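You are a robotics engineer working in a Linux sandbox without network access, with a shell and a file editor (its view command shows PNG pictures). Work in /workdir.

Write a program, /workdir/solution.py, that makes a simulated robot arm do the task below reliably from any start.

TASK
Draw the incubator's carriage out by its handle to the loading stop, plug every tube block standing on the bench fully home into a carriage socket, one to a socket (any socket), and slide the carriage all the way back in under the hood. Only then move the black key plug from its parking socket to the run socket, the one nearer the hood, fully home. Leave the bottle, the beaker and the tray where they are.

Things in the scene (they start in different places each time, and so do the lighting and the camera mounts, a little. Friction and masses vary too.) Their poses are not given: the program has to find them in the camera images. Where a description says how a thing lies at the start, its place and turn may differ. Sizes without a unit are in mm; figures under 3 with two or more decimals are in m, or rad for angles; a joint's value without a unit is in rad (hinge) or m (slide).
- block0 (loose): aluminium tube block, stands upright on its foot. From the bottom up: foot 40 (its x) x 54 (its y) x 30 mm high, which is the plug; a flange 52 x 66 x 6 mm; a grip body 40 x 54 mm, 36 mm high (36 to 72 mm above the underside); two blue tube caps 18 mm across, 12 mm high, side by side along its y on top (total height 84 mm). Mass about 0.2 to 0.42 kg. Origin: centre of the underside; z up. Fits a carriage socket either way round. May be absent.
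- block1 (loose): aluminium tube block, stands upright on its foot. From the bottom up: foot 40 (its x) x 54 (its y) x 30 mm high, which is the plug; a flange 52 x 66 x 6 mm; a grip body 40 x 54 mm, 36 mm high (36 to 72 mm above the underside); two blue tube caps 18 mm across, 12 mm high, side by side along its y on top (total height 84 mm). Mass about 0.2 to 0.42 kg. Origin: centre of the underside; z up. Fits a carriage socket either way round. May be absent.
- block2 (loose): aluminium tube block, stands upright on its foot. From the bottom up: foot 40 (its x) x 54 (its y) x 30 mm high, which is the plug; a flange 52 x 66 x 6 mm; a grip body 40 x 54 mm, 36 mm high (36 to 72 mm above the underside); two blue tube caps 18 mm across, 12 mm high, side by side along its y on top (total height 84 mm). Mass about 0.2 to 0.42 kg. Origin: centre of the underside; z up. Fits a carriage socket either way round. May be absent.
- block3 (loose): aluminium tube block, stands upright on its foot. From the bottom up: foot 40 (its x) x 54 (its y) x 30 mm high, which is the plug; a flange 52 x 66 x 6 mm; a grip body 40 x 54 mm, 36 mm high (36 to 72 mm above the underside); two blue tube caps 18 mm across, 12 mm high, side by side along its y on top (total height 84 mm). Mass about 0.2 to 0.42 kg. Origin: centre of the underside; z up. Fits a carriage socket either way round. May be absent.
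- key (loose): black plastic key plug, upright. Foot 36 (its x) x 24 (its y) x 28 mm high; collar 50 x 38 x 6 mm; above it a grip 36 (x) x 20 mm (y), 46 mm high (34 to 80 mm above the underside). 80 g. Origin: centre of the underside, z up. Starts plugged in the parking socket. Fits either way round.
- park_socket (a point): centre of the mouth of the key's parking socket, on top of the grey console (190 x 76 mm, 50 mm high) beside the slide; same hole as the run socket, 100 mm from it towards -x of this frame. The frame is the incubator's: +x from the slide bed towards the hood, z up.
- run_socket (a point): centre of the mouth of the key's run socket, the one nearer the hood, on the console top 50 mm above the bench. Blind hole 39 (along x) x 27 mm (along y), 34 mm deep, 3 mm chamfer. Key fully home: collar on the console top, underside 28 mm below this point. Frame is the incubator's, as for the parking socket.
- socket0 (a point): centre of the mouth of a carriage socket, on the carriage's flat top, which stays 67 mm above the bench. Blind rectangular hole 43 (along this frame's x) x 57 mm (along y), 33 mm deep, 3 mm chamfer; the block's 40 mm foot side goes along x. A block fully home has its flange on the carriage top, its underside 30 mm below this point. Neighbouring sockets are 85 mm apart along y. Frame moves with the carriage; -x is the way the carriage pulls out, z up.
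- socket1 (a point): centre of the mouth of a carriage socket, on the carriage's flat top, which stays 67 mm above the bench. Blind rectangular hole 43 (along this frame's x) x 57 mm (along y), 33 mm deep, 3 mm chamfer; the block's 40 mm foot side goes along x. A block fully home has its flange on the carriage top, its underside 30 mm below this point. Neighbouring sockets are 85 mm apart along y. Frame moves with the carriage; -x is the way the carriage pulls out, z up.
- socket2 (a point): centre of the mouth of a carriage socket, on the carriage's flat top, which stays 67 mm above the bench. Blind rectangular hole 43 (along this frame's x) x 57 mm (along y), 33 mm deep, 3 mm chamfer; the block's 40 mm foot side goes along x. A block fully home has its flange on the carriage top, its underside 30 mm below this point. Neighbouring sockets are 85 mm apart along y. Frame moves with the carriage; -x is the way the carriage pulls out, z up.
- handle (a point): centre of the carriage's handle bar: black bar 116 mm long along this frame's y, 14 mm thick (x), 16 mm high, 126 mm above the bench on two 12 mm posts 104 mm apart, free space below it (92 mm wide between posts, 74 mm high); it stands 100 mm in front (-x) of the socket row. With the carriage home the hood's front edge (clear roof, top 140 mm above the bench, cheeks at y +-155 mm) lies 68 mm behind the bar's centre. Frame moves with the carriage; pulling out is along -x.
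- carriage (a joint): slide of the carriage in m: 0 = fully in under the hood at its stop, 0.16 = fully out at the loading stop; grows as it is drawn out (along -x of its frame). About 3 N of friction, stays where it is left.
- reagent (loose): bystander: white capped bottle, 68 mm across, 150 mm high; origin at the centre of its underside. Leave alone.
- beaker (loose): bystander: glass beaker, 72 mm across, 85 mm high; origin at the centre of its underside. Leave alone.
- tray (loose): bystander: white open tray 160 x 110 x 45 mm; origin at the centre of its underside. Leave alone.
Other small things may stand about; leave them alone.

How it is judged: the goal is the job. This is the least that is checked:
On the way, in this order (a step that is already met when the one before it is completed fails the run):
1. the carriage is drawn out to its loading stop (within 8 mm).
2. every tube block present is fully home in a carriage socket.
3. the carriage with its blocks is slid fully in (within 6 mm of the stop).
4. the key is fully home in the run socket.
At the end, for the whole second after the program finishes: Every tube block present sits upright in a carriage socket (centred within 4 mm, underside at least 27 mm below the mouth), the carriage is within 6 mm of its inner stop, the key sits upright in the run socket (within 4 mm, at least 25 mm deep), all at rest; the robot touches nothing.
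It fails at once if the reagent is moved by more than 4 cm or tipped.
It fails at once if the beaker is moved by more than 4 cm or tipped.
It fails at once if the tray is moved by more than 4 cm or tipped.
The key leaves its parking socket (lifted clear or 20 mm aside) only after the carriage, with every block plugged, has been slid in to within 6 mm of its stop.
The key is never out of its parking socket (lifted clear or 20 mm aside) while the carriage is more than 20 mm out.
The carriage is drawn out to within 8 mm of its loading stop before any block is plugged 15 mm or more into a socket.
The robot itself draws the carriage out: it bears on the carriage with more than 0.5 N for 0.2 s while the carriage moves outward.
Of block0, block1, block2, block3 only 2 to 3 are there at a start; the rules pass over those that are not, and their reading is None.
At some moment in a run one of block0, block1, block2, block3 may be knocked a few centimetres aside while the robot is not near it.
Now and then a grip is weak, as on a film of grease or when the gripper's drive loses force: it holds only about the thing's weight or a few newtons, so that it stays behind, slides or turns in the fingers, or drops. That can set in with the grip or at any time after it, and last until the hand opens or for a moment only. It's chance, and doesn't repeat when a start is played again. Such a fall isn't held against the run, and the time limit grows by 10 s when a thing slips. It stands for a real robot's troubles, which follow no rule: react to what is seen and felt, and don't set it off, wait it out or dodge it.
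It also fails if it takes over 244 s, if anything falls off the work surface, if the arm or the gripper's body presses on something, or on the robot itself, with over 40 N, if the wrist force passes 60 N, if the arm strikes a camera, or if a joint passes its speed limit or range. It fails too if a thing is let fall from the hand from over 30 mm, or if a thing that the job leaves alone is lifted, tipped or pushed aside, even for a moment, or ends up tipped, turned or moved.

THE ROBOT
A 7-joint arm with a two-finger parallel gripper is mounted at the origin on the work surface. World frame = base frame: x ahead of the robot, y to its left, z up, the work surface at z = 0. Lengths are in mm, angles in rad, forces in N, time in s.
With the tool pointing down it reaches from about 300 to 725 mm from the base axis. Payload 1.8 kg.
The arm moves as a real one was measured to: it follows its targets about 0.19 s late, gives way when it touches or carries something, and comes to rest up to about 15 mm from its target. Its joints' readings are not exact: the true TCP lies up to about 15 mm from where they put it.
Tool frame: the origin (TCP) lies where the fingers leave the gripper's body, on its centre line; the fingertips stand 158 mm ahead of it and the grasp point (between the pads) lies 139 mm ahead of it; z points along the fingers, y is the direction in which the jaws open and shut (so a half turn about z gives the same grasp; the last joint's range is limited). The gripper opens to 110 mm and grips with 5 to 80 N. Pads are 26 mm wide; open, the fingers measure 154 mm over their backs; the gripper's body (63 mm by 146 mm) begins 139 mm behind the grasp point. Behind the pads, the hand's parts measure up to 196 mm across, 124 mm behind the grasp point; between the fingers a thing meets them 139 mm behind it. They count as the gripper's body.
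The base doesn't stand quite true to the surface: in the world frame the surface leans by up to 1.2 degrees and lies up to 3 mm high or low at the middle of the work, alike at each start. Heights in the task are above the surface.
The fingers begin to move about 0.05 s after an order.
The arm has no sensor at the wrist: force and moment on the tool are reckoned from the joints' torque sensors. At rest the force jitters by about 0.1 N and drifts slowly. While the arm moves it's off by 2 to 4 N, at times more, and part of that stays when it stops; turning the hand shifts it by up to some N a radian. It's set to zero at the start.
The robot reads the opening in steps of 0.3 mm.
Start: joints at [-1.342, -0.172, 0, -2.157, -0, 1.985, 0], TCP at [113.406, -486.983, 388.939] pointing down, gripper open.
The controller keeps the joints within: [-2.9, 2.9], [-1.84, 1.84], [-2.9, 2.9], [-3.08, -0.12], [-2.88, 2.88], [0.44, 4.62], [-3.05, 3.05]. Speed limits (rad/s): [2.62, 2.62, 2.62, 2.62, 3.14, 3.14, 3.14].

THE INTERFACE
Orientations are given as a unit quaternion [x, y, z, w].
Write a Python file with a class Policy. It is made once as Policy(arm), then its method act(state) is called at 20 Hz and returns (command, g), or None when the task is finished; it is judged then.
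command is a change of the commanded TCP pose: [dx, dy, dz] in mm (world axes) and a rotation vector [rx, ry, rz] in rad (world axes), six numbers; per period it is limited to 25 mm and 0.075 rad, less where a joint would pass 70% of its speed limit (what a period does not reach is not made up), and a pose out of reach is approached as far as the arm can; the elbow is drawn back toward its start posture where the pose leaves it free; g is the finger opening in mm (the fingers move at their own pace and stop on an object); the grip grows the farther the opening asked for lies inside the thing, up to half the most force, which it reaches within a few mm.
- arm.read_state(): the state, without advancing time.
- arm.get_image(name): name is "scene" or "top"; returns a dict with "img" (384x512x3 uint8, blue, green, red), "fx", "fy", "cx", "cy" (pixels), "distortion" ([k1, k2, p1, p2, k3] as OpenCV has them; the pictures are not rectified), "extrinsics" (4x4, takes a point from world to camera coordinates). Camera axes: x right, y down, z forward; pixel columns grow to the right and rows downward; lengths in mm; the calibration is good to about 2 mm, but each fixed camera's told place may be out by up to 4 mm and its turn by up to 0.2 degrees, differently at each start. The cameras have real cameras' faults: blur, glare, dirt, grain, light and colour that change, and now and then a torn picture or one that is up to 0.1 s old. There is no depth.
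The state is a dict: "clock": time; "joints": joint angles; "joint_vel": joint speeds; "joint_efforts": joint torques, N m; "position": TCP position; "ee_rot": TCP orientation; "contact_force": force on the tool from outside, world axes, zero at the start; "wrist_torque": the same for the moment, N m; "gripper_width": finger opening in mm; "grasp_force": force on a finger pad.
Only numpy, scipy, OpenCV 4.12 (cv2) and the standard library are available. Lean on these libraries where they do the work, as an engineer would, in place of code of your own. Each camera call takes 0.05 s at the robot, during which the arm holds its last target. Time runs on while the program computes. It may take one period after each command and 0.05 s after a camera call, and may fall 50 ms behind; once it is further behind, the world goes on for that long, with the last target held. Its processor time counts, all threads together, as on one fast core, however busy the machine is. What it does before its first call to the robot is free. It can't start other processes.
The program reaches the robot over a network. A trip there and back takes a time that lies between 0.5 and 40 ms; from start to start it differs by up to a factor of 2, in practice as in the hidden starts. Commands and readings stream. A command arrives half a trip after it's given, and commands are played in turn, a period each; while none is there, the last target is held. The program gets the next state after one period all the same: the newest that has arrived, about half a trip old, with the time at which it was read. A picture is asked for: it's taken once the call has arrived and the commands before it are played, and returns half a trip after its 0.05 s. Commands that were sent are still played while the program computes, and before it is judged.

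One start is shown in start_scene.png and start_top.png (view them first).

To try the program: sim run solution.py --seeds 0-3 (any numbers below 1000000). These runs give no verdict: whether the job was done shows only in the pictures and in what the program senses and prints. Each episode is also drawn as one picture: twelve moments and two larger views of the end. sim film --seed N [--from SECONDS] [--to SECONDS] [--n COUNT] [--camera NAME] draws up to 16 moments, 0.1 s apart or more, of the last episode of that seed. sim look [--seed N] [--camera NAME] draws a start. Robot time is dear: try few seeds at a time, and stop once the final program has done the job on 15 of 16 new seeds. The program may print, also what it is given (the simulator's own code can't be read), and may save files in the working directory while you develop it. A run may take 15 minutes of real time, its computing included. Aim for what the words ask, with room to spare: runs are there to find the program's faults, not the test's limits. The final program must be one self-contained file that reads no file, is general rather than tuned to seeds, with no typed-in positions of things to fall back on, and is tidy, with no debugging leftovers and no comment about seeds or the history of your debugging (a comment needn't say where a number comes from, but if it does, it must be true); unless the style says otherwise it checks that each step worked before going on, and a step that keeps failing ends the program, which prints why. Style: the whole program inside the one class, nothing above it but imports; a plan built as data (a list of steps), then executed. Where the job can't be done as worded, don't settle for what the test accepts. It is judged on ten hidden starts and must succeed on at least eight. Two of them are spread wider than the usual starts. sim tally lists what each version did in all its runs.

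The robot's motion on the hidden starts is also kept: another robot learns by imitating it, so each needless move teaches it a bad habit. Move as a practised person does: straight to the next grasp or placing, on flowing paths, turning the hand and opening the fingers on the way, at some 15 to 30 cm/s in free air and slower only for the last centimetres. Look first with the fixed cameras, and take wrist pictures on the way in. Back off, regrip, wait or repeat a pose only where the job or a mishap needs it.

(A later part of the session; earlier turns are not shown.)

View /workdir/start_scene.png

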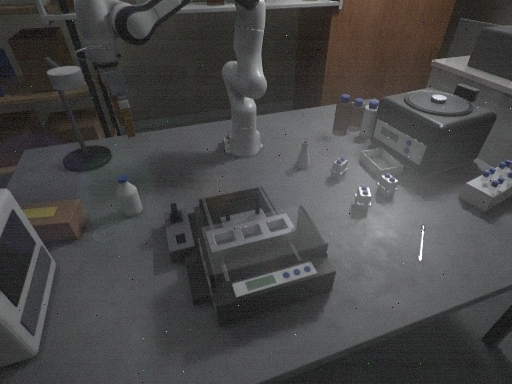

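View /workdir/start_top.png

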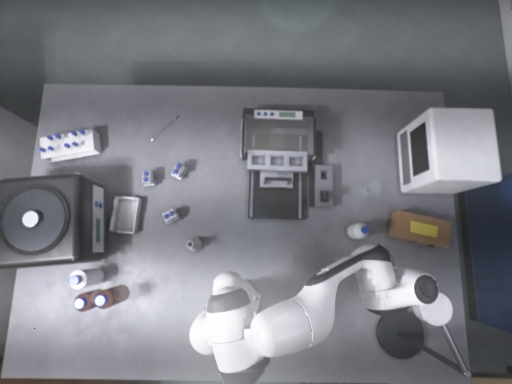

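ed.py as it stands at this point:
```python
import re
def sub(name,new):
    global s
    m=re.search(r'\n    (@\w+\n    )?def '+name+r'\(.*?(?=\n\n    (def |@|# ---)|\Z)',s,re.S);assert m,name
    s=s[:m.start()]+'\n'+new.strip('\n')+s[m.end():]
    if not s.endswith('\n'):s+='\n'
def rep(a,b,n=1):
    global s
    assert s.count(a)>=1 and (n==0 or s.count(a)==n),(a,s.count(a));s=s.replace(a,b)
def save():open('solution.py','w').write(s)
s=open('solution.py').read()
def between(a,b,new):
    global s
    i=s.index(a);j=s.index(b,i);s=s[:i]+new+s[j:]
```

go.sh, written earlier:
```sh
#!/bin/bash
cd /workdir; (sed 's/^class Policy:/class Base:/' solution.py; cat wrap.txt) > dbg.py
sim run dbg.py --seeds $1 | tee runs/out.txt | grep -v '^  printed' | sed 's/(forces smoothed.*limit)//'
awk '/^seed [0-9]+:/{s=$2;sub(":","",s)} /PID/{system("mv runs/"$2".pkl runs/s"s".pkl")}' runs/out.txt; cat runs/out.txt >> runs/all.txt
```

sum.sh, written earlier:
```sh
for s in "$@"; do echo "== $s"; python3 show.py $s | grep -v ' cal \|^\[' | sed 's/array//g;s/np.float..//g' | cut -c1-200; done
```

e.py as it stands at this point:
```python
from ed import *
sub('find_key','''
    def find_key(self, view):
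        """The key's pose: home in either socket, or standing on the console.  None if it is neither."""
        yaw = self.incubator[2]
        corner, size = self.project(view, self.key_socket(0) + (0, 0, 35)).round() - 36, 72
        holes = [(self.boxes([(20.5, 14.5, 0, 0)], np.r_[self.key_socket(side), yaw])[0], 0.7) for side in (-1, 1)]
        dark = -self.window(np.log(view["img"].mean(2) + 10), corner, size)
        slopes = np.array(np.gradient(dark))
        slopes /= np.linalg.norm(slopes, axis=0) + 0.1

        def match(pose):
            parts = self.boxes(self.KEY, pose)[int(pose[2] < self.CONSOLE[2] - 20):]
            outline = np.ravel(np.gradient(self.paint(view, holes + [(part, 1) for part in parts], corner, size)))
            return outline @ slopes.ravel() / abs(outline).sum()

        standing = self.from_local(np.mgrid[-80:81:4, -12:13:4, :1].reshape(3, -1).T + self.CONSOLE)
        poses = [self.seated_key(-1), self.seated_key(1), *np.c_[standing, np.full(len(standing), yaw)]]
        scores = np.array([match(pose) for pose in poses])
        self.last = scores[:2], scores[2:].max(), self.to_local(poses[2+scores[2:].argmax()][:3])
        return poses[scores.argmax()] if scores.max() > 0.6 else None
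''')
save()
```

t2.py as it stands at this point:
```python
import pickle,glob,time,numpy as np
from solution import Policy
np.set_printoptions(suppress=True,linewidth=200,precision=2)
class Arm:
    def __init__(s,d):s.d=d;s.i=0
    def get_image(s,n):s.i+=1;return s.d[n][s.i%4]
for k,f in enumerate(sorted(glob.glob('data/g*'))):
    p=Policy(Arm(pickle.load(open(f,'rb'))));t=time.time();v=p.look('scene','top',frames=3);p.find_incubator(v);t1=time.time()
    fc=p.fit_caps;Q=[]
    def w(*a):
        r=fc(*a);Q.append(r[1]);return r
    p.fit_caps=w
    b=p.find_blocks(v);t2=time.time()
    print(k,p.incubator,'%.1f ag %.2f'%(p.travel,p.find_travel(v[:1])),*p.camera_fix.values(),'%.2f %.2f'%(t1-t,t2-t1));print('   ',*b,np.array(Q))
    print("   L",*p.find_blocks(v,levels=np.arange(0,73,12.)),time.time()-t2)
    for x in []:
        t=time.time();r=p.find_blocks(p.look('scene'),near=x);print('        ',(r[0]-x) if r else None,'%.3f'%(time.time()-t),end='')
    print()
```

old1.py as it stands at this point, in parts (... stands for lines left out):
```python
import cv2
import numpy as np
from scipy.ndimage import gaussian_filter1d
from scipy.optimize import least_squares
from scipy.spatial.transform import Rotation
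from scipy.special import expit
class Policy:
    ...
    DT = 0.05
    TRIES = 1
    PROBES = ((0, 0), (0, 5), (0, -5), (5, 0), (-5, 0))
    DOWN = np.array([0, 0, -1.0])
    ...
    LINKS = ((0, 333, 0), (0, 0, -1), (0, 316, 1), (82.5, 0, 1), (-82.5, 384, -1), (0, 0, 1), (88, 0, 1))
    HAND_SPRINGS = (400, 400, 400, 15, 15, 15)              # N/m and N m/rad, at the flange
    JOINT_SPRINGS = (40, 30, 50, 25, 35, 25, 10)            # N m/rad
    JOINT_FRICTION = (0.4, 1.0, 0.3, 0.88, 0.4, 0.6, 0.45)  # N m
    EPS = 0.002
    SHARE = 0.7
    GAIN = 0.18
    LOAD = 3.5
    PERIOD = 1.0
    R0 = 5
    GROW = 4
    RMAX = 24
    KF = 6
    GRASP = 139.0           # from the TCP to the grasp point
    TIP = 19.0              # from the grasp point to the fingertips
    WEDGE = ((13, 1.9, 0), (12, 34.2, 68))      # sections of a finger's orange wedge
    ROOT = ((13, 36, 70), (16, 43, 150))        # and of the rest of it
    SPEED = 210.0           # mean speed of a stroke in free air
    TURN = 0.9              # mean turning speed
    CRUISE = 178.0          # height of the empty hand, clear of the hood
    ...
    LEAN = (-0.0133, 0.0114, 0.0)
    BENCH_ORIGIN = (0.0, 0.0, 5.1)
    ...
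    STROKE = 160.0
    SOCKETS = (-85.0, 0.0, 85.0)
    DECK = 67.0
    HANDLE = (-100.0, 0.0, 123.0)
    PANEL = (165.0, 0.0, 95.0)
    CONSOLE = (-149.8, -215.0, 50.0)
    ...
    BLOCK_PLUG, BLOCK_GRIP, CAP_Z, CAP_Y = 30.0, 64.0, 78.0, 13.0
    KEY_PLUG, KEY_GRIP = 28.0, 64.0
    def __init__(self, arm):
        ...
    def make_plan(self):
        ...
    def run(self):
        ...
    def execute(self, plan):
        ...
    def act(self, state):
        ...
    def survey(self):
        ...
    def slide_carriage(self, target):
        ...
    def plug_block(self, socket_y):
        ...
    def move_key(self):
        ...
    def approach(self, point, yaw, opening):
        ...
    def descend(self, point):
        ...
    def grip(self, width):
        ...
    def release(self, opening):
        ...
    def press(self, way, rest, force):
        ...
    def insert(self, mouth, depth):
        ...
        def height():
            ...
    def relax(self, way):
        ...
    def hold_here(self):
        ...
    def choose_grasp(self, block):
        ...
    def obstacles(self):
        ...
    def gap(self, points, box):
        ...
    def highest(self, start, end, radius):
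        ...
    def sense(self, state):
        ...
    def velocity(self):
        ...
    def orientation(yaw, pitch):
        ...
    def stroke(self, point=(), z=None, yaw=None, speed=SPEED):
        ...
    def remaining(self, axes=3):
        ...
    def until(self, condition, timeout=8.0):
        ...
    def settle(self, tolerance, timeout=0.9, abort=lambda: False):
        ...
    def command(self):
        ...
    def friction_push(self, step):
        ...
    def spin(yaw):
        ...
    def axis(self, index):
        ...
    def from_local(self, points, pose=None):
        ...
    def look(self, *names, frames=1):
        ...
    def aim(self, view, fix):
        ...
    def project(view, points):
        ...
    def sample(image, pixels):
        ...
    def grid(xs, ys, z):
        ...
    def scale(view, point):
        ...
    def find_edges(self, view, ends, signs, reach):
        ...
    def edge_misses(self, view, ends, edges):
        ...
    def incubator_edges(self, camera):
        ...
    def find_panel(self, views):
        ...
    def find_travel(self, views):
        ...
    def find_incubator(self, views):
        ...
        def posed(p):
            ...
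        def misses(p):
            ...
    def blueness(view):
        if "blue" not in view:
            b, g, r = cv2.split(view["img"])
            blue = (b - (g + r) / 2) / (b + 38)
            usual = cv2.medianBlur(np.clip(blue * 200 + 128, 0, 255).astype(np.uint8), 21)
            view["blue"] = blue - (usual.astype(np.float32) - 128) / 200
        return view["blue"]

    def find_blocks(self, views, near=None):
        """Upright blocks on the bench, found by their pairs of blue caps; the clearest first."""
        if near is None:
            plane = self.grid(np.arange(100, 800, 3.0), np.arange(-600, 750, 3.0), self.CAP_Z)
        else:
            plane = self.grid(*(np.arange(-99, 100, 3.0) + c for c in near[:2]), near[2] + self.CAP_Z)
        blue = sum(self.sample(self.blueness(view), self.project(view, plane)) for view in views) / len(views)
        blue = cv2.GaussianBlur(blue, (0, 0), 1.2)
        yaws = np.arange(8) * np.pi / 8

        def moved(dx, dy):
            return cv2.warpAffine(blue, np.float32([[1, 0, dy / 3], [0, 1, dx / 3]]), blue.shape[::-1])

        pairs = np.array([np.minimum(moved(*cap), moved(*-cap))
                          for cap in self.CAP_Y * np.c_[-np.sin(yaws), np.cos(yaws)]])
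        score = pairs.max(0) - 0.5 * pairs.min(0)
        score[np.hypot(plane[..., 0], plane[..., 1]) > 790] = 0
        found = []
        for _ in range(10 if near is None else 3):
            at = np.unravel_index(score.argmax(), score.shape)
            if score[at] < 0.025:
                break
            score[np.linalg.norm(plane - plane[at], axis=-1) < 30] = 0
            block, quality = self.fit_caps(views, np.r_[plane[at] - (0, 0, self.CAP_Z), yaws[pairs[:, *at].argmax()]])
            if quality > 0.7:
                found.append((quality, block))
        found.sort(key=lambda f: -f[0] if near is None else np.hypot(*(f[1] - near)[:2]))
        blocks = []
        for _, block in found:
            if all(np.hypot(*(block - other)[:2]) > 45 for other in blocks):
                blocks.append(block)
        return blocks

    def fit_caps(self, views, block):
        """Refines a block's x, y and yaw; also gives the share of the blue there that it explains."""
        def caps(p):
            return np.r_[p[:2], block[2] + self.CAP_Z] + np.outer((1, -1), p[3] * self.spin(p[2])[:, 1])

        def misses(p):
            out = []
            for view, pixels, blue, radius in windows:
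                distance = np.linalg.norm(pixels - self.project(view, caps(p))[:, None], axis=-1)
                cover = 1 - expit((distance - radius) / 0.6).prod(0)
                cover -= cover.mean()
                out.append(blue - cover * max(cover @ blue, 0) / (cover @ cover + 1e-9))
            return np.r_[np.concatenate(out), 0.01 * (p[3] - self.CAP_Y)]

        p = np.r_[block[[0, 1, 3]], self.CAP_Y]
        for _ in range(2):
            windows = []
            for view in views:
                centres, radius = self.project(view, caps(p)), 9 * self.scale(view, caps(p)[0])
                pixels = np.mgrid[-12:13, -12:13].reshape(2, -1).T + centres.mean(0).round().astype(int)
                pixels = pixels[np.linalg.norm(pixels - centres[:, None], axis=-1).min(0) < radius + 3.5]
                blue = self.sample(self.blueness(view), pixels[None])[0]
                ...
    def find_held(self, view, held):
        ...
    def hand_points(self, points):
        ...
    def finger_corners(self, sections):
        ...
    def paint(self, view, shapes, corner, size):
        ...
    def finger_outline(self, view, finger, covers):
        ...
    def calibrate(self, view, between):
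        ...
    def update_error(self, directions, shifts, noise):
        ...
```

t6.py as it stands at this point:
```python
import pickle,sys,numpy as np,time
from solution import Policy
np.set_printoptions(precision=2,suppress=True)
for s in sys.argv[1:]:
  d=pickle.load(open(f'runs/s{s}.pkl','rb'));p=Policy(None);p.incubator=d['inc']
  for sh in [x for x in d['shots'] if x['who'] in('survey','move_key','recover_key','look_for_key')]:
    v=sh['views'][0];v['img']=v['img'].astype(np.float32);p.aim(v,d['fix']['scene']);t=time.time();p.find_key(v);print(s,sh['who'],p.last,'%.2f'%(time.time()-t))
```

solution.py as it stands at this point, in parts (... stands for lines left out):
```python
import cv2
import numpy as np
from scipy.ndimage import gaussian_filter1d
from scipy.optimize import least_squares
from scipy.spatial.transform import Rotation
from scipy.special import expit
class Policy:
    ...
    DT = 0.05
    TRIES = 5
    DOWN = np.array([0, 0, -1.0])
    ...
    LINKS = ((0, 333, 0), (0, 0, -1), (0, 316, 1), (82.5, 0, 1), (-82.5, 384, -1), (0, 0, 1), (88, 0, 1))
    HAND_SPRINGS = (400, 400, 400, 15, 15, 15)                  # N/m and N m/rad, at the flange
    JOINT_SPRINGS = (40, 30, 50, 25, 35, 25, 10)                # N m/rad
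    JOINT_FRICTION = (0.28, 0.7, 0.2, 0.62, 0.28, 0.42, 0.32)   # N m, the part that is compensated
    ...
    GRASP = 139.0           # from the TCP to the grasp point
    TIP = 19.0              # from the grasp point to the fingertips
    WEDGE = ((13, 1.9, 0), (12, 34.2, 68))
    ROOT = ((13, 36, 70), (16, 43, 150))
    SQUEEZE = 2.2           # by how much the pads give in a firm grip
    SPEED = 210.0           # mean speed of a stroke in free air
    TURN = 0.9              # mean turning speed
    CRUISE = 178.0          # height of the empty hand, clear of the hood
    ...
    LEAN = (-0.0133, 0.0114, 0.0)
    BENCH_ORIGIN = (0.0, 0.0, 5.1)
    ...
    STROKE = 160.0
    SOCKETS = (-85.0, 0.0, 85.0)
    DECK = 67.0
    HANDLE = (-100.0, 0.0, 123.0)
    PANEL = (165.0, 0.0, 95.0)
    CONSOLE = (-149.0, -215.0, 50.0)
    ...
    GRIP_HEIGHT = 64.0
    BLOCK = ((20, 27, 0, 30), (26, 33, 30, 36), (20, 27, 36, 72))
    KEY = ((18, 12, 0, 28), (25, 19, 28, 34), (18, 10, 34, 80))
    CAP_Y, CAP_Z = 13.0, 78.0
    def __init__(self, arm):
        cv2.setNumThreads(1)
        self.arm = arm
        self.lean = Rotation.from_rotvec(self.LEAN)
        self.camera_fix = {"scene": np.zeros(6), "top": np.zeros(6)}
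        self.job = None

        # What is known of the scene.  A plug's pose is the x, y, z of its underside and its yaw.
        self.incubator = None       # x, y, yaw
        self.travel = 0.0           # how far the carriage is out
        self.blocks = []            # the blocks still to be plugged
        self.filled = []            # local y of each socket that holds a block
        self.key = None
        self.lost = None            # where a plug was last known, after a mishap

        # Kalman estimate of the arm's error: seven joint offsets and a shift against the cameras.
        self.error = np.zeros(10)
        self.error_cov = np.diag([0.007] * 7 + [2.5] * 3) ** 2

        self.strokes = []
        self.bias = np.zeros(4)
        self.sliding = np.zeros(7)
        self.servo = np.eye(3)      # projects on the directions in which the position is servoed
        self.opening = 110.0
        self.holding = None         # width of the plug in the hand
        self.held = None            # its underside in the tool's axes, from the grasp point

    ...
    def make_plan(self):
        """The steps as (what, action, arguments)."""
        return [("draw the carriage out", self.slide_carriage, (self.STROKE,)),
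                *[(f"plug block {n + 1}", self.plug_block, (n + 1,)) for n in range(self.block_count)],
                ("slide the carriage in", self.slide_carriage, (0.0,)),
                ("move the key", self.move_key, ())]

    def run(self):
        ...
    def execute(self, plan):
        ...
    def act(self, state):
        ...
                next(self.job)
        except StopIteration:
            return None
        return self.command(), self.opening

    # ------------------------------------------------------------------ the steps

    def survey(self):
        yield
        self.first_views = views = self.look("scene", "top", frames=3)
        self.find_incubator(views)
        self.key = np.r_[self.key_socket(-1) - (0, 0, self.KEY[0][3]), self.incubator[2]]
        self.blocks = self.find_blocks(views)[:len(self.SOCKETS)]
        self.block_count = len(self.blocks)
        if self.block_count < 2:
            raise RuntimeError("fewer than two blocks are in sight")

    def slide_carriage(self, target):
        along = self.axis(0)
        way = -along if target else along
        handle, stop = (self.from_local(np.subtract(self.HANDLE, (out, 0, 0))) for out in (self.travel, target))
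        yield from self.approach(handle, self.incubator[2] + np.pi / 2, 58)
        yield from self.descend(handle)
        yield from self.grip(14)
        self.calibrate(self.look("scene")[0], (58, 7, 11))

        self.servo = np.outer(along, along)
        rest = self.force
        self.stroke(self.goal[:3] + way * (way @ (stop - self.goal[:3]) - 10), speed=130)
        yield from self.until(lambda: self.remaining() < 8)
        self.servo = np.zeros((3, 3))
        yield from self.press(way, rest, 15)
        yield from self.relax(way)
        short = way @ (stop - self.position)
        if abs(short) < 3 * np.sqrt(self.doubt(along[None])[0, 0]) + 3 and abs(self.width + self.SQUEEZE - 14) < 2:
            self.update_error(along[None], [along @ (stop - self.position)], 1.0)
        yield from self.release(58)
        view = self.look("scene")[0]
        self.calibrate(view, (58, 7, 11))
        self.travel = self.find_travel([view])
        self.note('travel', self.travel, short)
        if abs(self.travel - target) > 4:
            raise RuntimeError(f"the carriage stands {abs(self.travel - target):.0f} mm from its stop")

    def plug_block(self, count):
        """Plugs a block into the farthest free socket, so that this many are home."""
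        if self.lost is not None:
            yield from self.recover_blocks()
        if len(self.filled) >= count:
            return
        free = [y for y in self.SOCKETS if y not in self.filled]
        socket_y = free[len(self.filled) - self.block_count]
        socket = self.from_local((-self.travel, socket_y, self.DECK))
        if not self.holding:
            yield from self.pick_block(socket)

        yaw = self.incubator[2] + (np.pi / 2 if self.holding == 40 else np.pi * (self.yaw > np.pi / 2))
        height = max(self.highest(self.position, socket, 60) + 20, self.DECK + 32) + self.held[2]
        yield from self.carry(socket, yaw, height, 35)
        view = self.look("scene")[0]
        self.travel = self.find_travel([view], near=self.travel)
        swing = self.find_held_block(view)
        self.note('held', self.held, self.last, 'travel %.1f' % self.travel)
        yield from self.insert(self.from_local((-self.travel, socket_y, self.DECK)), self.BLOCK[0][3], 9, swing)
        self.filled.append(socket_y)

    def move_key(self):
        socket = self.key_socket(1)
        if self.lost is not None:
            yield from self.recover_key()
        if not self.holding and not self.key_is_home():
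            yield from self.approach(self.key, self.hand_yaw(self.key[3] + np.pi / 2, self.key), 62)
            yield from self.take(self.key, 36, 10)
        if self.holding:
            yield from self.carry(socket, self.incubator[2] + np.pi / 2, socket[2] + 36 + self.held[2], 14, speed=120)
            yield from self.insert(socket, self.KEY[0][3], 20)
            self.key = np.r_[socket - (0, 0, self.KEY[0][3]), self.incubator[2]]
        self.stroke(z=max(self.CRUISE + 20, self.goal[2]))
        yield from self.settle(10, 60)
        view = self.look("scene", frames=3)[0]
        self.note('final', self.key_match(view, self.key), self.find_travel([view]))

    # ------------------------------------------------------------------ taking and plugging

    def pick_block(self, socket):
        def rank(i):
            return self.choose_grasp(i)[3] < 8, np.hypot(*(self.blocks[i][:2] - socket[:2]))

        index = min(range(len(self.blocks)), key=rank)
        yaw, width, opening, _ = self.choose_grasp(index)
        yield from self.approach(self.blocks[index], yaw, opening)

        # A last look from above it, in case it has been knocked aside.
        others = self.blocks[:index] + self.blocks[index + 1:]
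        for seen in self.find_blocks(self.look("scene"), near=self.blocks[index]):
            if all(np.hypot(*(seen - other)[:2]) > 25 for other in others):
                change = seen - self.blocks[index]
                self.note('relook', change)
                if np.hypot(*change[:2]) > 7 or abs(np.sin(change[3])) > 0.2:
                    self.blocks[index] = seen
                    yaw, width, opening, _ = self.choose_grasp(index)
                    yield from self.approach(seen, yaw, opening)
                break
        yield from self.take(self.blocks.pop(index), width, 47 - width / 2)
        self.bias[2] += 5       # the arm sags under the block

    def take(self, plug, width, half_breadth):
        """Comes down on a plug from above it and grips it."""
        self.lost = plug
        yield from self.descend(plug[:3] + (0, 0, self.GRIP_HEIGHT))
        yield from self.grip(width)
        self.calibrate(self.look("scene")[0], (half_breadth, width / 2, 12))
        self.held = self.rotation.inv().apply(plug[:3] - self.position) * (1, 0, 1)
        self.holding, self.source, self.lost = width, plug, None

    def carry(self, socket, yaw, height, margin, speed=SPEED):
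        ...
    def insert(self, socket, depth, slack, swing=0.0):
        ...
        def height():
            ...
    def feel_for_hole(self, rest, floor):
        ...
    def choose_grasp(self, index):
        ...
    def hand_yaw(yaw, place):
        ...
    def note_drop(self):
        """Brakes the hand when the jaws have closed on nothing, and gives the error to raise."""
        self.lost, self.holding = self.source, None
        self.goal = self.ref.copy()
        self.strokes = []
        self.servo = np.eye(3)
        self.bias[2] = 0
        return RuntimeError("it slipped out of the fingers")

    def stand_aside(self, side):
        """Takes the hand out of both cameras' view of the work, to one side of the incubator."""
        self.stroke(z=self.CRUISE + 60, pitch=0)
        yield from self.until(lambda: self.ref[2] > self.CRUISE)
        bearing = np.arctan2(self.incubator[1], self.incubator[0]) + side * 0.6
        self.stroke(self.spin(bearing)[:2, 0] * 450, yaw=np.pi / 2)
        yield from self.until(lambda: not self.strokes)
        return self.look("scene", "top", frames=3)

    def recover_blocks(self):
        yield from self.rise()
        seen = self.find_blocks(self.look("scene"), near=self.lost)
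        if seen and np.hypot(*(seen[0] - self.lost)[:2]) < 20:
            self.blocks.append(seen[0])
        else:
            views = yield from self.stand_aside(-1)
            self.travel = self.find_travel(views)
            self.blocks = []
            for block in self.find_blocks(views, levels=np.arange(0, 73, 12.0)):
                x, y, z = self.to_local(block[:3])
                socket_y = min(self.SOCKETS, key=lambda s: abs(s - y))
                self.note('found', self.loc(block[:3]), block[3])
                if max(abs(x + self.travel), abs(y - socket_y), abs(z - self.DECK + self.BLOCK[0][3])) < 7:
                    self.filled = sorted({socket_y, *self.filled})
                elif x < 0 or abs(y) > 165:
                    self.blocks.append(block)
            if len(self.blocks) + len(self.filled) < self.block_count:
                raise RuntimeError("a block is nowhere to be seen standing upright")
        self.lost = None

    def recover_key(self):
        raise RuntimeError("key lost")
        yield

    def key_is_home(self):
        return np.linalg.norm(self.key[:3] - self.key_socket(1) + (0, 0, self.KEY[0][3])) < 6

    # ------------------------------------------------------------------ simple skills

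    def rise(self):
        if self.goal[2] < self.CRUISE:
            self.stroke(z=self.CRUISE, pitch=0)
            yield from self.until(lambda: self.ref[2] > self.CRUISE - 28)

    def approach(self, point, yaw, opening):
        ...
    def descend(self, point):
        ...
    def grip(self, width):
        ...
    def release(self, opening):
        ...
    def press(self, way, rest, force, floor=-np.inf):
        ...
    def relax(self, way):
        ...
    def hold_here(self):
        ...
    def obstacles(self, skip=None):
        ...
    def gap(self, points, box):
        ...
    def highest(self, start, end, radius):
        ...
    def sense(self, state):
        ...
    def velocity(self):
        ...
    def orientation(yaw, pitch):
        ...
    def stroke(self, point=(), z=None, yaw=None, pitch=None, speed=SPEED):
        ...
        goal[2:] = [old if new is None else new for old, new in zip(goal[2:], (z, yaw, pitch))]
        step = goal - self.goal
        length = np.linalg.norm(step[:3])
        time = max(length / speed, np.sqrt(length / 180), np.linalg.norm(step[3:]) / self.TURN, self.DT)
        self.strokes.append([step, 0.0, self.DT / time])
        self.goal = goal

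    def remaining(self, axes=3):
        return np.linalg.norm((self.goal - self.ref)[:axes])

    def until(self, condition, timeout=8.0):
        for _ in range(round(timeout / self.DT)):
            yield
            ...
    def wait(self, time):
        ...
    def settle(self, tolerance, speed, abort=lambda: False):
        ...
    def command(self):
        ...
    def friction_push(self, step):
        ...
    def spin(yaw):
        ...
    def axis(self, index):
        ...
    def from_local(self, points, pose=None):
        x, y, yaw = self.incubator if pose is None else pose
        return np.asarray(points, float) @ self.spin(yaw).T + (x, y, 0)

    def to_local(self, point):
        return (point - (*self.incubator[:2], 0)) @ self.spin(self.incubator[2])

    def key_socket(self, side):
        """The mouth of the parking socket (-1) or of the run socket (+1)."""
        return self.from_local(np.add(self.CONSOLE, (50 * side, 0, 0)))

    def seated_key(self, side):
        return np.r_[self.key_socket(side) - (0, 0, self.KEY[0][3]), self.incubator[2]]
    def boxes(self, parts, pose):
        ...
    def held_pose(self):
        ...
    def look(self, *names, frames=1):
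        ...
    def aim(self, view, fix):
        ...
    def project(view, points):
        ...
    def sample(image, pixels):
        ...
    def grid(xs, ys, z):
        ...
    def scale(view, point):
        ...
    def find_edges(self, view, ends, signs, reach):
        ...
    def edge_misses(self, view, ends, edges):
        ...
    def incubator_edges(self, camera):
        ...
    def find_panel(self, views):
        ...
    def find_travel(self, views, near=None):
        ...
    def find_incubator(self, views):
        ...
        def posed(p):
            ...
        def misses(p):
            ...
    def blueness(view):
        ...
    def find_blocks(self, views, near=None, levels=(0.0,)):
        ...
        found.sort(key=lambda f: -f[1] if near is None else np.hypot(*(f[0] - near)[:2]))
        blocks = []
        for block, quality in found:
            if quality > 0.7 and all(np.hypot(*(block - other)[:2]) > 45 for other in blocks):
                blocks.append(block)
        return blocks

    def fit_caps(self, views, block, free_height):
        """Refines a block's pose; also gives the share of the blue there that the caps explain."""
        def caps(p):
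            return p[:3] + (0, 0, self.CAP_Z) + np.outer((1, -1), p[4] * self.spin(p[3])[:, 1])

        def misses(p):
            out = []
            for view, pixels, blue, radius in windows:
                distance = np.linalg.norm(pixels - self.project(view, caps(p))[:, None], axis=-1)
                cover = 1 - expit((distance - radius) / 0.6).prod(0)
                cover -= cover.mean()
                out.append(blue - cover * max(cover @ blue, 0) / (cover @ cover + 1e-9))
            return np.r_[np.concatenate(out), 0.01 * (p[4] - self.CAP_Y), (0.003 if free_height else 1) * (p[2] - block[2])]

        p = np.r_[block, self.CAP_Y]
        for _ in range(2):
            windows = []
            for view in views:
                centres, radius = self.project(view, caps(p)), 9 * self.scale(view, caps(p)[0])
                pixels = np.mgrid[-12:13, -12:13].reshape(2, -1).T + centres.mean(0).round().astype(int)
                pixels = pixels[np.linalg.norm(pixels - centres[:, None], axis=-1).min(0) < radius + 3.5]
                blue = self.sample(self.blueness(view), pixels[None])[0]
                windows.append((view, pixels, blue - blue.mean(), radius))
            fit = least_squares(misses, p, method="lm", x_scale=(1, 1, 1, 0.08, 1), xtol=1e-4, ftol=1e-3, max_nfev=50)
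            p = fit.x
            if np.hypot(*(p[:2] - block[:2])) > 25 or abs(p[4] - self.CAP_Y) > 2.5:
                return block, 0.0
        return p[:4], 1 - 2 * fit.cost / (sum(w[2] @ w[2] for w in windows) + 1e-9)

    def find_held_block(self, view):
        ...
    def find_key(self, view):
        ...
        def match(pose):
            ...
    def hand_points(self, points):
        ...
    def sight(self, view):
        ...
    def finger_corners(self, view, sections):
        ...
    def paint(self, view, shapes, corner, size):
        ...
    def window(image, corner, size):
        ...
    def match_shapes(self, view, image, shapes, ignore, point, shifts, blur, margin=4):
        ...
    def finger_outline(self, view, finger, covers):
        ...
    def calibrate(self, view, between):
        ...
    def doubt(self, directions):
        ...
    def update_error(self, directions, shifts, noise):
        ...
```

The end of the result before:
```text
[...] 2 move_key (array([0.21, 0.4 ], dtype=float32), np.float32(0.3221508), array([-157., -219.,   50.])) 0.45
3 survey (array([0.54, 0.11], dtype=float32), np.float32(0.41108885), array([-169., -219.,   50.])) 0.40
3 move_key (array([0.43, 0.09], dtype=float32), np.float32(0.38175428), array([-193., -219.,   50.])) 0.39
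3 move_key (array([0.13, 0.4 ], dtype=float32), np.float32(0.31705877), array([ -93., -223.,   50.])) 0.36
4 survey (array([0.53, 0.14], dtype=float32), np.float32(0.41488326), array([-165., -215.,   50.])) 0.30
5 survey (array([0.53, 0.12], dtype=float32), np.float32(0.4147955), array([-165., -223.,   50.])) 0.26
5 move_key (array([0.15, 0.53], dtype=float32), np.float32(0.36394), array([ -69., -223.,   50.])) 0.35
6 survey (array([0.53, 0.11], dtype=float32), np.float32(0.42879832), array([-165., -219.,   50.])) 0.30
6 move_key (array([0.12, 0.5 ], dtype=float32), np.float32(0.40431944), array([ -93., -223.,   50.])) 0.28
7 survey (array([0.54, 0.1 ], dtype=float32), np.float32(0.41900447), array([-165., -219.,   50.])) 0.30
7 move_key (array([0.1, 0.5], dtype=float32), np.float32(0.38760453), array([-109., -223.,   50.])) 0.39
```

```bash
cd /workdir && cat > e.py <<'EOF'
from ed import *
rep('''    def find_key(self, view):
        """The key's pose: home in either socket, or standing on the console.  None if it is neither."""''','''    def find_key(self, view, expected):
        """The key's pose by its dark outline: home in either socket, or standing on the console."""''')
rep('''        poses = [self.seated_key(-1), self.seated_key(1), *np.c_[standing, np.full(len(standing), yaw)]]
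        scores = np.array([match(pose) for pose in poses])
        self.last = scores[:2], scores[2:].max(), self.to_local(poses[2+scores[2:].argmax()][:3])
        return poses[scores.argmax()] if scores.max() > 0.6 else None''','''        poses = [self.seated_key(-1), self.seated_key(1), *np.c_[standing, np.full(len(standing), yaw)]]
        scores = np.array([match(pose) + 0.04 * np.allclose(pose, expected) for pose in poses])
        self.note('key', scores[:2]*100, scores[2:].max(), self.to_local(poses[2+scores[2:].argmax()][:3]))
        if scores.max() < 0.3:
            raise RuntimeError("the key is nowhere to be seen standing upright")
        return poses[scores.argmax()]''')
sub('move_key','''
    def move_key(self):
        if self.lost is not None:
            yield from self.look_for_key()
        if self.key_is_home():
            return
        if not self.holding:
            yield from self.approach(self.key, self.hand_yaw(self.key[3] + np.pi / 2, self.key), 62)
            yield from self.take(self.key, 36)
        socket = self.key_socket(1)
        yield from self.lift(socket[2] + 36, 14, 120)
        yield from self.carry(socket, self.incubator[2] + np.pi / 2, 120)
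        yield from self.insert(socket, self.KEY[0][3], 20)
        self.lost = self.seated_key(1)
        yield from self.look_for_key()
        if not self.key_is_home():
            raise RuntimeError("the key is not home")

    def look_for_key(self):
        self.stroke(z=self.CRUISE + 20, pitch=0)
        yield from self.settle(10, 60)
        self.key, self.lost = self.find_key(self.look("scene", frames=3)[0], self.lost), None

    def key_is_home(self):
        return np.allclose(self.key, self.seated_key(1))
''')
between("    def recover_key(self):","    # ------------------------------------------------------------------ simple skills","")
sub('survey','''
    def survey(self):
        yield
        views = self.look("scene", "top", frames=3)
        self.find_incubator(views)
        self.key = self.seated_key(-1)
        self.blocks = self.find_blocks(views)[:len(self.SOCKETS)]
        self.block_count = len(self.blocks)
        if self.block_count < 2:
            raise RuntimeError("fewer than two blocks are in sight")
''')
rep('''                ("slide the carriage in",''','''                ("check the blocks", self.check_blocks, ()),
                ("slide the carriage in",''')
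rep('''        handle, stop = (self.from_local(np.subtract(self.HANDLE, (out, 0, 0))) for out in (self.travel, target))
        yield from self.approach(handle, self.incubator[2] + np.pi / 2, 58)
        yield from self.descend(handle)
''','''        stop = self.handle(target)
        yield from self.approach(self.handle(self.travel), self.incubator[2] + np.pi / 2, 58)
        yield from self.descend(self.handle(self.travel))
''')
rep('''self.remaining() < 8)
''','''self.remaining() < 8 or way @ (rest - self.force) > 22)
        if self.remaining() >= 8:
            self.brake()
''')
rep('''    def key_socket(self, side):''','''    def handle(self, travel):
        return self.from_local(np.subtract(self.HANDLE, (travel, 0, 0)))

    def socket(self, y):
        """The mouth of a carriage socket."""
        return self.from_local((-self.travel, y, self.DECK))

    def seated_block(self, y):
        return np.r_[self.socket(y) - (0, 0, self.BLOCK[0][3]), self.incubator[2]]

    def key_socket(self, side):''')
sub('plug_block','''
    def plug_block(self, count):
        """Plugs blocks, the far sockets first, until this many are home."""
        if self.lost is not None:
            yield from self.look_for_blocks()
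        while len(self.filled) < count:
            y = [y for y in self.SOCKETS if y not in self.filled][len(self.filled) - self.block_count]
            if not self.holding:
                yield from self.pick_block(self.socket(y))
            yield from self.lift(max(self.highest(self.position, self.socket(y), 60) + 20, self.DECK + 32), 35)
            yaw = self.incubator[2] + (np.pi / 2 if self.holding == 40 else np.pi * (self.yaw > np.pi / 2))
            yield from self.carry(self.socket(y), yaw)
            view = self.look("scene")[0]
            self.travel = self.find_travel([view], near=self.travel)
            swing = self.find_held_block(view)
            self.note('held', self.held, self.last, 'travel %.1f' % self.travel)
            yield from self.insert(self.socket(y), self.BLOCK[0][3], 9, swing)
            self.filled.append(y)

    def check_blocks(self):
        """On the way to the handle, sees by their caps that the blocks are home, and mends it if not."""
        if self.lost is None and len(self.filled) == self.block_count:
            yield from self.approach(self.handle(self.travel), self.incubator[2] + np.pi / 2, 58)
            views = self.look("scene")
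            self.travel = self.find_travel(views, near=self.travel)
            for home in map(self.seated_block, self.filled):
                seen, quality = self.fit_caps(views, home)
                self.note('check', self.loc(seen[:3]) - self.loc(home[:3]), quality)
                if quality < 0.5 or np.linalg.norm(seen[:3] - home[:3]) > 8:
                    self.lost = home
        yield from self.plug_block(self.block_count)
''')
rep("yield from self.take(self.blocks.pop(index), width, 47 - width / 2)","yield from self.take(self.blocks.pop(index), width)")
rep("def take(self, plug, width, half_breadth):","def take(self, plug, width):")
rep("(half_breadth, width / 2, 12))","({36: 10, 40: 27, 54: 20}[width], width / 2, 12))")
sub('carry','''
    def lift(self, height, margin, speed=SPEED):
        """Raises the held plug's underside to within a margin of a height.

        If the grip is felt to fail meanwhile, the plug is put back and gripped again.
        """
        def weak():
            return self.state["grasp_force"] < 12

        start, top, width = self.goal[:3].copy(), height + self.held[2], self.holding
        self.stroke(z=top, speed=speed)
        yield from self.until(lambda: self.ref[2] > top - margin or weak())
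        if weak() and np.hypot(*(start - self.source[:3])[:2]) < 8:
            self.brake()
            self.lost = self.source
            yield from self.descend(start)
            yield from self.release(width + 12)
            yield from self.take(self.source, width)
            raise RuntimeError("the grip was too weak and had to be renewed")

    def carry(self, socket, yaw, speed=SPEED):
        """Brings the lifted plug to hover over a socket."""
        rim = socket - self.orientation(yaw, self.goal[4]).apply(self.held)
        self.stroke(rim[:2], yaw=yaw, speed=speed)
        yield from self.until(lambda: self.remaining(2) < 25)
        self.stroke(z=rim[2] + 22)
        yield from self.settle(5.0, 16)
''')
rep('''            self.lost = self.source
            yield from self.descend(start)
''','''            yield from self.descend(start)
''')
rep('''        self.goal = self.ref.copy()
        self.strokes = []
        self.servo = np.eye(3)
        self.bias[2] = 0
''','''        self.brake()
        self.servo = np.eye(3)
        self.bias[2] = 0
''')
rep('''    def remaining(self, axes=3):''','''    def brake(self):
        self.goal, self.strokes = self.ref.copy(), []

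    def remaining(self, axes=3):''')
sub('stand_aside','''
    def stand_aside(self):
        """Takes the hand out of both cameras' view of the blocks and the carriage."""
        self.stroke(z=self.CRUISE + 50, pitch=0)
        yield from self.until(lambda: self.ref[2] > self.CRUISE)
        bearing = np.arctan2(self.incubator[1], self.incubator[0]) - 0.55
        self.stroke(self.spin(bearing)[:2, 0] * 450, yaw=np.pi / 2)
        yield from self.settle(20, 100)
''')
sub('recover_blocks','''
    def look_for_blocks(self):
        """Finds a lost block where it was taken, or else takes stock of all blocks anew."""
        self.stroke(z=max(self.CRUISE, self.lost[2] + 150), pitch=0)
        yield from self.settle(25, 200)
        seen = self.find_blocks(self.look("scene"), near=self.lost) if self.lost[2] == 0 else []
        if seen and np.hypot(*(seen[0] - self.lost)[:2]) < 15:
            self.blocks.append(seen[0])
        else:
            yield from self.stand_aside()
            views = self.look("scene", "top", frames=3)
            self.travel = self.find_travel(views)
            self.blocks, self.filled = self.find_blocks(views), []
            for block in self.find_raised_blocks(views):
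                y = min(self.SOCKETS, key=lambda y: np.linalg.norm(self.socket(y) - block[:3]))
                self.note('raised', self.loc(block[:3]), block[3])
                if np.linalg.norm((block - self.seated_block(y))[:3]) < 7:
                    self.filled.append(y)
                else:
                    self.blocks.append(block)
            self.note('stock', self.blocks, self.filled)
            if len(self.blocks) + len(self.filled) < self.block_count:
                raise RuntimeError("a block is nowhere to be seen standing upright")
        self.lost = None
''')
sub('find_blocks','''
    def find_blocks(self, views, near=None):
        """Upright blocks on the bench, the clearest first; or those about a pose, the nearest first."""
        if near is None:
            plane = self.grid(np.arange(100, 800, 3.0), np.arange(-600, 750, 3.0), 0)
        else:
            plane = self.grid(*(np.arange(-99, 100, 3.0) + c for c in near[:2]), near[2])
        guesses = self.find_cap_pairs(views, plane, np.mean, 10 if near is None else 3)
        found = [self.fit_caps(views, guess) for guess in guesses if guess[2] > 0 or not self.over_incubator(guess)]
        found.sort(key=lambda f: -f[1] if near is None else np.hypot(*(f[0] - near)[:2]))
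        return self.distinct(found, 0.7)

    def find_raised_blocks(self, views):
        """Upright blocks in or on the carriage and its bed.  Two views settle their height."""
        xs, ys = (np.arange(-210, 211, 3.0) + c for c in self.socket(0)[:2])
        guesses = [guess for level in (25, 37, 52, 67)
                   for guess in self.find_cap_pairs(views, self.grid(xs, ys, level), np.min, 4)
                   if self.over_incubator(guess) and self.to_local(guess[:3])[0] < 0]
        found = [self.fit_caps(views, guess, free_height=True) for guess in guesses]
        return self.distinct(sorted(found, key=lambda f: -f[1]), 0.5)

    def over_incubator(self, pose):
        x, y, _ = self.to_local(pose[:3])
        return -315 < x < 200 and abs(y) < 138

    @staticmethod
    def distinct(found, least_quality):
        blocks = []
        for block, quality in found:
            if quality > least_quality and all(np.hypot(*(block - other)[:2]) > 40 for other in blocks):
                blocks.append(block)
        return blocks

    def find_cap_pairs(self, views, plane, combine, count):
        """Rough poses of blocks that stand on a plane's grid, by their pairs of blue caps."""
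        caps, yaws = plane + (0, 0, self.CAP_Z), np.arange(8) * np.pi / 8
        blue = combine([self.sample(self.blueness(view), self.project(view, caps)) for view in views], axis=0)
        blue = cv2.GaussianBlur(blue, (0, 0), 1.2)
        pairs = np.array([np.minimum(*(cv2.warpAffine(blue, np.c_[np.eye(2), side * cap], blue.shape[::-1])
                                       for side in (-1, 1)))
                          for cap in self.CAP_Y / 3 * np.c_[np.cos(yaws), -np.sin(yaws)]])
        score, turn = pairs.max(0) - 0.5 * pairs.min(0), yaws[pairs.argmax(0)]
        score[np.hypot(plane[..., 0], plane[..., 1]) > 790] = 0
        guesses = []
        while len(guesses) < count and score.max() > 0.025:
            i, j = np.unravel_index(score.argmax(), score.shape)
            cv2.circle(score, (int(j), int(i)), 10, 0, -1)
            guesses.append(np.r_[plane[i, j], turn[i, j]])
        return guesses
''')
rep("def fit_caps(self, views, block, free_height):","def fit_caps(self, views, block, free_height=False):")
rep("        return p[:4], 1 - 2","        if not free_height:\n            p[2] = block[2]\n        return p[:4], 1 - 2")
save()
EOF
python3 e.py; cat t2.py | head -30; cat > t8.py <<'EOF'
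import pickle,sys,numpy as np,time
from solution import Policy
np.set_printoptions(precision=2,suppress=True)
for s in sys.argv[1:]:
  d=pickle.load(open(f'runs/s{s}.pkl','rb'));p=Policy(None);p.incubator=d['inc']
  sh=[x for x in d['shots'] if x['who']=='slide_carriage'][2]
  v=sh['views'][0];v['img']=v['img'].astype(np.float32);v['red']=v['img'][...,2].copy();p.travel=p.find_travel([v]);t=time.time()
  for y in p.SOCKETS:
    h=p.seated_block(y);b,q=p.fit_caps([v],h);print(s,y,p.to_local(b[:3])-p.to_local(h[:3]),'%.2f'%q,end=' | ')
  print(time.time()-t)
EOF
OMP_NUM_THREADS=1 python3 t8.py 0 1 2 3 4 5 6 7
```

```text
import pickle,glob,time,numpy as np
from solution import Policy
np.set_printoptions(suppress=True,linewidth=200,precision=2)
class Arm:
    def __init__(s,d):s.d=d;s.i=0
    def get_image(s,n):s.i+=1;return s.d[n][s.i%4]
for k,f in enumerate(sorted(glob.glob('data/g*'))):
    p=Policy(Arm(pickle.load(open(f,'rb'))));t=time.time();v=p.look('scene','top',frames=3);p.find_incubator(v);t1=time.time()
    fc=p.fit_caps;Q=[]
    def w(*a):
        r=fc(*a);Q.append(r[1]);return r
    p.fit_caps=w
    b=p.find_blocks(v);t2=time.time()
    print(k,p.incubator,'%.1f ag %.2f'%(p.travel,p.find_travel(v[:1])),*p.camera_fix.values(),'%.2f %.2f'%(t1-t,t2-t1));print('   ',*b,np.array(Q))
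    print("   L",*p.find_blocks(v,levels=np.arange(0,73,12.)),time.time()-t2)
    for x in []:
        t=time.time();r=p.find_blocks(p.look('scene'),near=x);print('        ',(r[0]-x) if r else None,'%.3f'%(time.time()-t),end='')
    print()
0 -85.0 [-2.77 -0.32  0.  ] 0.94 | 0 0.0 [-2.34  0.8   0.  ] 0.97 | 0 85.0 [-3.55  0.91  0.  ] 0.88 | 0.07807683944702148
1 -85.0 [-0.91  0.63  0.  ] 0.88 | 1 0.0 [-1.44  0.34  0.  ] 0.83 | 1 85.0 [-0.57 -1.05  0.  ] 0.91 | 0.07307314872741699
2 -85.0 [0. 0. 0.] -0.00 | 2 0.0 [-1.03  0.5   0.  ] 0.92 | 2 85.0 [-1.27  1.07  0.  ] 0.94 | 0.05644702911376953
3 -85.0 [0. 0. 0.] 0.00 | 3 0.0 [-1.52  0.78  0.  ] 0.94 | 3 85.0 [-0.78  0.48  0.  ] 0.98 | 0.05246782302856445
4 -85.0 [0. 0. 0.] 0.00 | 4 0.0 [0.34 0.45 0.  ] 0.96 | 4 85.0 [-1.69  1.25  0.  ] 0.90 | 0.06019091606140137
5 -85.0 [0. 0. 0.] 0.00 | 5 0.0 [-2.32  1.78  0.  ] 0.88 | 5 85.0 [-0.86  0.84  0.  ] 0.93 | 0.10661506652832031
6 -85.0 [0. 0. 0.] 0.00 | 6 0.0 [-0.42  0.84  0.  ] 0.90 | 6 85.0 [0.16 0.62 0.  ] 0.91 | 0.07005620002746582
7 -85.0 [0. 0. 0.] 0.00 | 7 0.0 [-1.93  0.84  0.  ] 0.92 | 7 85.0 [-0.35  1.28  0.  ] 0.97 | 0.0945734977722168
```

```bash
cd /workdir && cat > e.py <<'EOF'
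from ed import *
between("            self.blocks, self.filled = self.find_blocks(views), []","            self.note('stock'",'''            seen = self.find_blocks(views)
            self.blocks = seen + [b for b in self.blocks if all(np.hypot(*(b - s)[:2]) > 60 for s in seen)]
            for block in self.find_raised_blocks(views):
                y = min(self.SOCKETS, key=lambda y: np.linalg.norm(self.socket(y) - block[:3]))
                offset = (block - self.seated_block(y))[:3]
                self.note('raised', self.loc(block[:3]), block[3])
                if np.linalg.norm(offset) < 7:
                    self.filled.add(y)
                else:
                    self.filled -= {y} if np.hypot(*offset[:2]) < 30 else set()
                    self.blocks.append(block)
''')
rep("            self.blocks = seen + [b for b in self.blocks if all(np.hypot(*(b - s)[:2]) > 60 for s in seen)]","            self.blocks = seen + [b for b in self.blocks\n                                  if not self.over_incubator(b) and all(np.hypot(*(b - s)[:2]) > 60 for s in seen)]")
rep("self.filled = []            #","self.filled = set()         #")
rep("self.filled.append(y)","self.filled.add(y)")
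save()
EOF
python3 e.py; sed -i "s/if s.holding and gf<33 and s.log\[-1\]\['gf'\]>=33: s.note('WEAK',round(gf),s.width,s.stack())/if s.log and s.opening<s.width-3 and s.width>5 and abs(gf-s.log[-1]['gf'])>2 and (gf<s.log[-1]['gf'] or s.holding): s.note('WEAK',round(gf),s.width,s.stack())/" wrap.txt; ./go.sh 8-11 && sh sum.sh 8 9 10 11
```

```text
seed 8: ran (48.42 s, 0.87 s of it while the program computed)
  peaks : {'wrist_N': 16.52, 'joint_speed': 0.58}
    done
    PID 11315 dq [ 6.9  6.4  2.8 -5.3  4.6 -3.2 -0. ] [0.3 0.5 0.4]
seed 9: ran (55.64 s, 0.9 s of it while the program computed)
  peaks : {'wrist_N': 15.33, 'joint_speed': 0.28}
    done
    PID 11317 dq [ 5.6  1.8  5.7 -7.7  2.3 -4.3 -0. ] [-1.9  2.3 -0.5]
seed 10: ran (51.13 s, 0.89 s of it while the program computed)
  peaks : {'wrist_N': 15.45, 'joint_speed': 0.32}
    done
    PID 11320 dq [ 4.4  4.4  3.5 -5.9  2.2 -4.4  0. ] [-0.7  2.9 -0. ]
seed 11: ran (45.33 s, 0.89 s of it while the program computed)
  peaks : {'wrist_N': 18.09, 'joint_speed': 0.31}
    done
    PID 11322 dq [ 3.6  3.8  3.4 -8.5  2.2 -7.4 -0. ] [-1.8  0.1  0.8]
seed 8 drawn, picture: /workdir/pics/film_42_8.png
seed 9 drawn, picture: /workdir/pics/film_42_9.png
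seed 10 drawn, picture: /workdir/pics/film_42_10.png
seed 11 drawn, picture: /workdir/pics/film_42_11.png
4 run
== 8
7.52 touch [-5.7]
7.87 travel 157.65688756068292 5.705298264004085
9.02 relook [ 0.  -0.1  0.   0. ]
13.07 held [ 2.1  0.  59.9] {'score': 0.85, 'was': ([-0.4,  0. , 62.4]), 'caps': ([  1.6,   0. , -18.1]), 'side': 0.5, 'swing': 0.0, 'edge': 8.7} travel 158.7
13.88 entry [-0.5  0.1  2.4] 20
14.82 pressed short 2.4 at [  0.3  -0.5 -27.6] [-157.8  -87.9   99.2]
17.18 relook [ 3.3 70.7  0.   0.1]
22.38 held [ 1.7  0.  60. ] {'score': 0.85, 'was': ([ 2.4,  0. , 63.5]), 'caps': ([  2.4,   0. , -18. ]), 'side': 0.5, 'swing': -0.015, 'edge': 5.6} travel 158.6
23.18 entry [ 0.1 -0.5  3.5] 20
24.18 pressed short 2.9 at [  0.3  -0.6 -27.1] [-157.3   -2.5   99.8]
31.63 held [ 5.   0.  60.6] {'score': 0.87, 'was': ([ 3. , -0. , 63.1]), 'caps': ([  6. ,   0. , -17.4]), 'side': -1.0, 'swing': 0.0, 'edge': 6.6} travel 158.3
32.43 entry [ 0.2 -0.5  2.4] 20
33.38 pressed short 2.5 at [  0.4  -1.1 -27.5] [-156.7   79.   100.1]
34.88 check [-0.3 -0.8  0. ] 0.9234709225164189
34.88 check [ 1.5 -1.9  0. ] 0.9622383683148414
34.88 check [ 1.5 -1.5  0. ] 0.9481807255821663
38.44 touch [0.3]
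38.79 travel 0.543153107132397 0.3466538905963635
44.44 entry [-0.9  0.6  2.4] 20
45.44 pressed short -0.0 at [  0.2   0.3 -28. ] [ -98.7 -216.    86.8]
46.84 key [13.3 54.4] 0.3508502 [ -93. -223.   50.]
== 9
7.93 touch [-7.5]
8.29 travel 158.52862395404074 7.47026877284951
9.84 relook [-0.3  1.1  0.  -0. ]
14.49 held [ 0.7  0.  60.6] {'score': 0.86, 'was': ([-0.8, -0. , 63.1]), 'caps': ([  0.2,   0. , -17.4]), 'side': 0.5, 'swing': 0.0, 'edge': 6.5} travel 158.5
16.44 search 1.15 [-155.9  -86.   120.4]
17.19 pressed short 2.2 at [  1.7   0.3 -27.8] [-156.2  -85.2   99.8]
19.99 relook [-0.9  1.8  0.  -0. ]
25.30 held [ 3.4  0.  59.8] {'score': 0.86, 'was': ([ 1.4, -0. , 63.3]), 'caps': ([  2.4,   0. , -18.2]), 'side': 1.0, 'swing': 0.0, 'edge': 7.2} travel 157.6
26.10 entry [-0.6  0.7  3.7] 20
27.10 pressed short 2.6 at [  0.9   1.1 -27.4] [-155.7   -2.    99.4]
30.35 relook [ 0.  -0.1  0.   0. ]
35.71 held [-1.6  0.  62.9] {'score': 0.84, 'was': ([-0.6, -0. , 64.4]), 'caps': ([ -1.6,   0. , -15.1]), 'side': 0.0, 'swing': 0.0, 'edge': 6.7} travel 156.9
36.46 entry [ 0.4 -0.1  3.2] 20
39.71 search 3.15 [-152.5   84.4  120.9]
40.51 pressed short 0.0 at [  3.4  -0.2 -30. ] [-152.4   86.9   99.9]
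42.01 check [-0.4  0.7  0. ] 0.9559321735137177
42.01 check [-0.4  1.3  0. ] 0.9489785636523456
42.01 check [-1.   0.1  0. ] 0.9502779805358594
45.51 touch [-0.8]
45.86 travel 0.5004744830546075 -0.8283785253528047
51.51 entry [-0.7 -0.1  3.3] 20
52.66 pressed short 0.2 at [ -0.5   0.1 -27.8] [ -99.7 -216.5   86.6]
54.06 key [12.9 52.2] 0.33914173 [ -73. -219.   50.]
== 10
7.53 touch [-6.6]
7.88 travel 159.29068468097466 6.560445343486011
9.18 relook [-0.6  0.5  0.   0. ]
13.43 held [ 2.3  0.  58.1] {'score': 0.9, 'was': ([ 0.3, -0. , 62.1]), 'caps': ([ -0.7,   0. , -19.9]), 'side': 3.0, 'swing': 0.0, 'edge': 5.3} travel 159.4
14.23 entry [0.8 0.5 3.5] 20
15.23 pressed short 3.0 at [  1.3   1.1 -27. ] [-157.4  -85.9   98.1]
18.18 relook [-1.5  1.2  0.   0. ]
23.44 held [-1.2  0.  57.2] {'score': 0.91, 'was': ([-1.7, -0. , 62.2]), 'caps': ([ -2.7,   0. , -20.8]), 'side': 1.5, 'swing': 0.0, 'edge': 6.5} travel 159.5
24.29 entry [-0.1  0.2  2.9] 20
25.34 pressed short 3.8 at [  1.5   0.5 -26.2] [-157.4    2.2   97.9]
27.99 relook [-0.1  0.5  0.   0. ]
33.04 held [ 2.3  0.  59.3] {'score': 0.84, 'was': ([ 1.3, -0. , 63.3]), 'caps': ([  1.3,   0. , -18.7]), 'side': 1.0, 'swing': 0.0, 'edge': 5.8} travel 159.1
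35.09 search 1.20 [-155.9   83.8  120.1]
35.84 pressed short 4.2 at [  1.9   0.  -25.8] [-156.4   83.2  100.5]
37.34 check [-1.9  0.8  0. ] 0.9621409291278602
37.34 check [-2.   0.7  0. ] 0.9150125206899259
37.34 check [-1.7  1.4  0. ] 0.9376421579964861
41.10 touch [-0.5]
41.45 travel 1.0452675388746315 -0.549482500476492
47.10 entry [-1.1  0.   2.9] 20
48.15 pressed short 0.1 at [ -0.4   0.7 -27.9] [ -99.3 -215.3   87.6]
49.55 key [19.6 52.4] 0.36067 [-217. -227.   50.]
== 11
7.04 touch [-7.8]
7.39 travel 159.38573100447078 7.8314252251668615
9.89 relook [-0.5  1.   0.   0. ]
14.34 WEAK 25 38.352 plug_block/carry/settle/until
14.39 WEAK 22 38.352 plug_block/carry/settle/until
14.44 WEAK 40 37.536 plug_block/carry/settle/until
15.19 held [-1.6  0.  63.6] {'score': 0.89, 'was': ([-0.1, -0. , 62.1]), 'caps': ([ -2.1,   0. , -14.4]), 'side': 0.5, 'swing': 0.0, 'edge': 5.2} travel 159.4
16.99 search 1.10 [-156.7    0.1  123.2]
17.79 pressed short 2.2 at [  2.6  -1.7 -27.8] [-156.1    0.4  102.8]
20.89 relook [-0.5  0.6  0.   0. ]
26.40 held [-0.4  0.  60.6] {'score': 0.87, 'was': ([-1.9, -0. , 63.1]), 'caps': ([ -1.9,   0. , -17.4]), 'side': 1.5, 'swing': 0.0, 'edge': 4.6} travel 157.2
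27.20 entry [ 0.2 -0.1  2.4] 20
28.40 search 1.15 [-155.4   85.8  120. ]
29.15 pressed short 1.6 at [  0.8  -0.4 -28.4] [-155.8   85.6   99.2]
30.65 check [0.2 0.3 0. ] 0.9330276286884116
30.65 check [-1.1  0.4  0. ] 0.8903388362653059
34.26 touch [0.]
34.61 travel 0.812646915379114 0.00535340908169258
40.26 entry [-1.8  0.7  3. ] 15
41.56 search 1.00 [-100.4 -218.9  106.6]
42.36 pressed short 0.0 at [ -1.9  -1.1 -28. ] [-101.2 -217.2   87.2]
43.76 key [16.7 54.7] 0.39781007 [ -93. -211.   50.]
```

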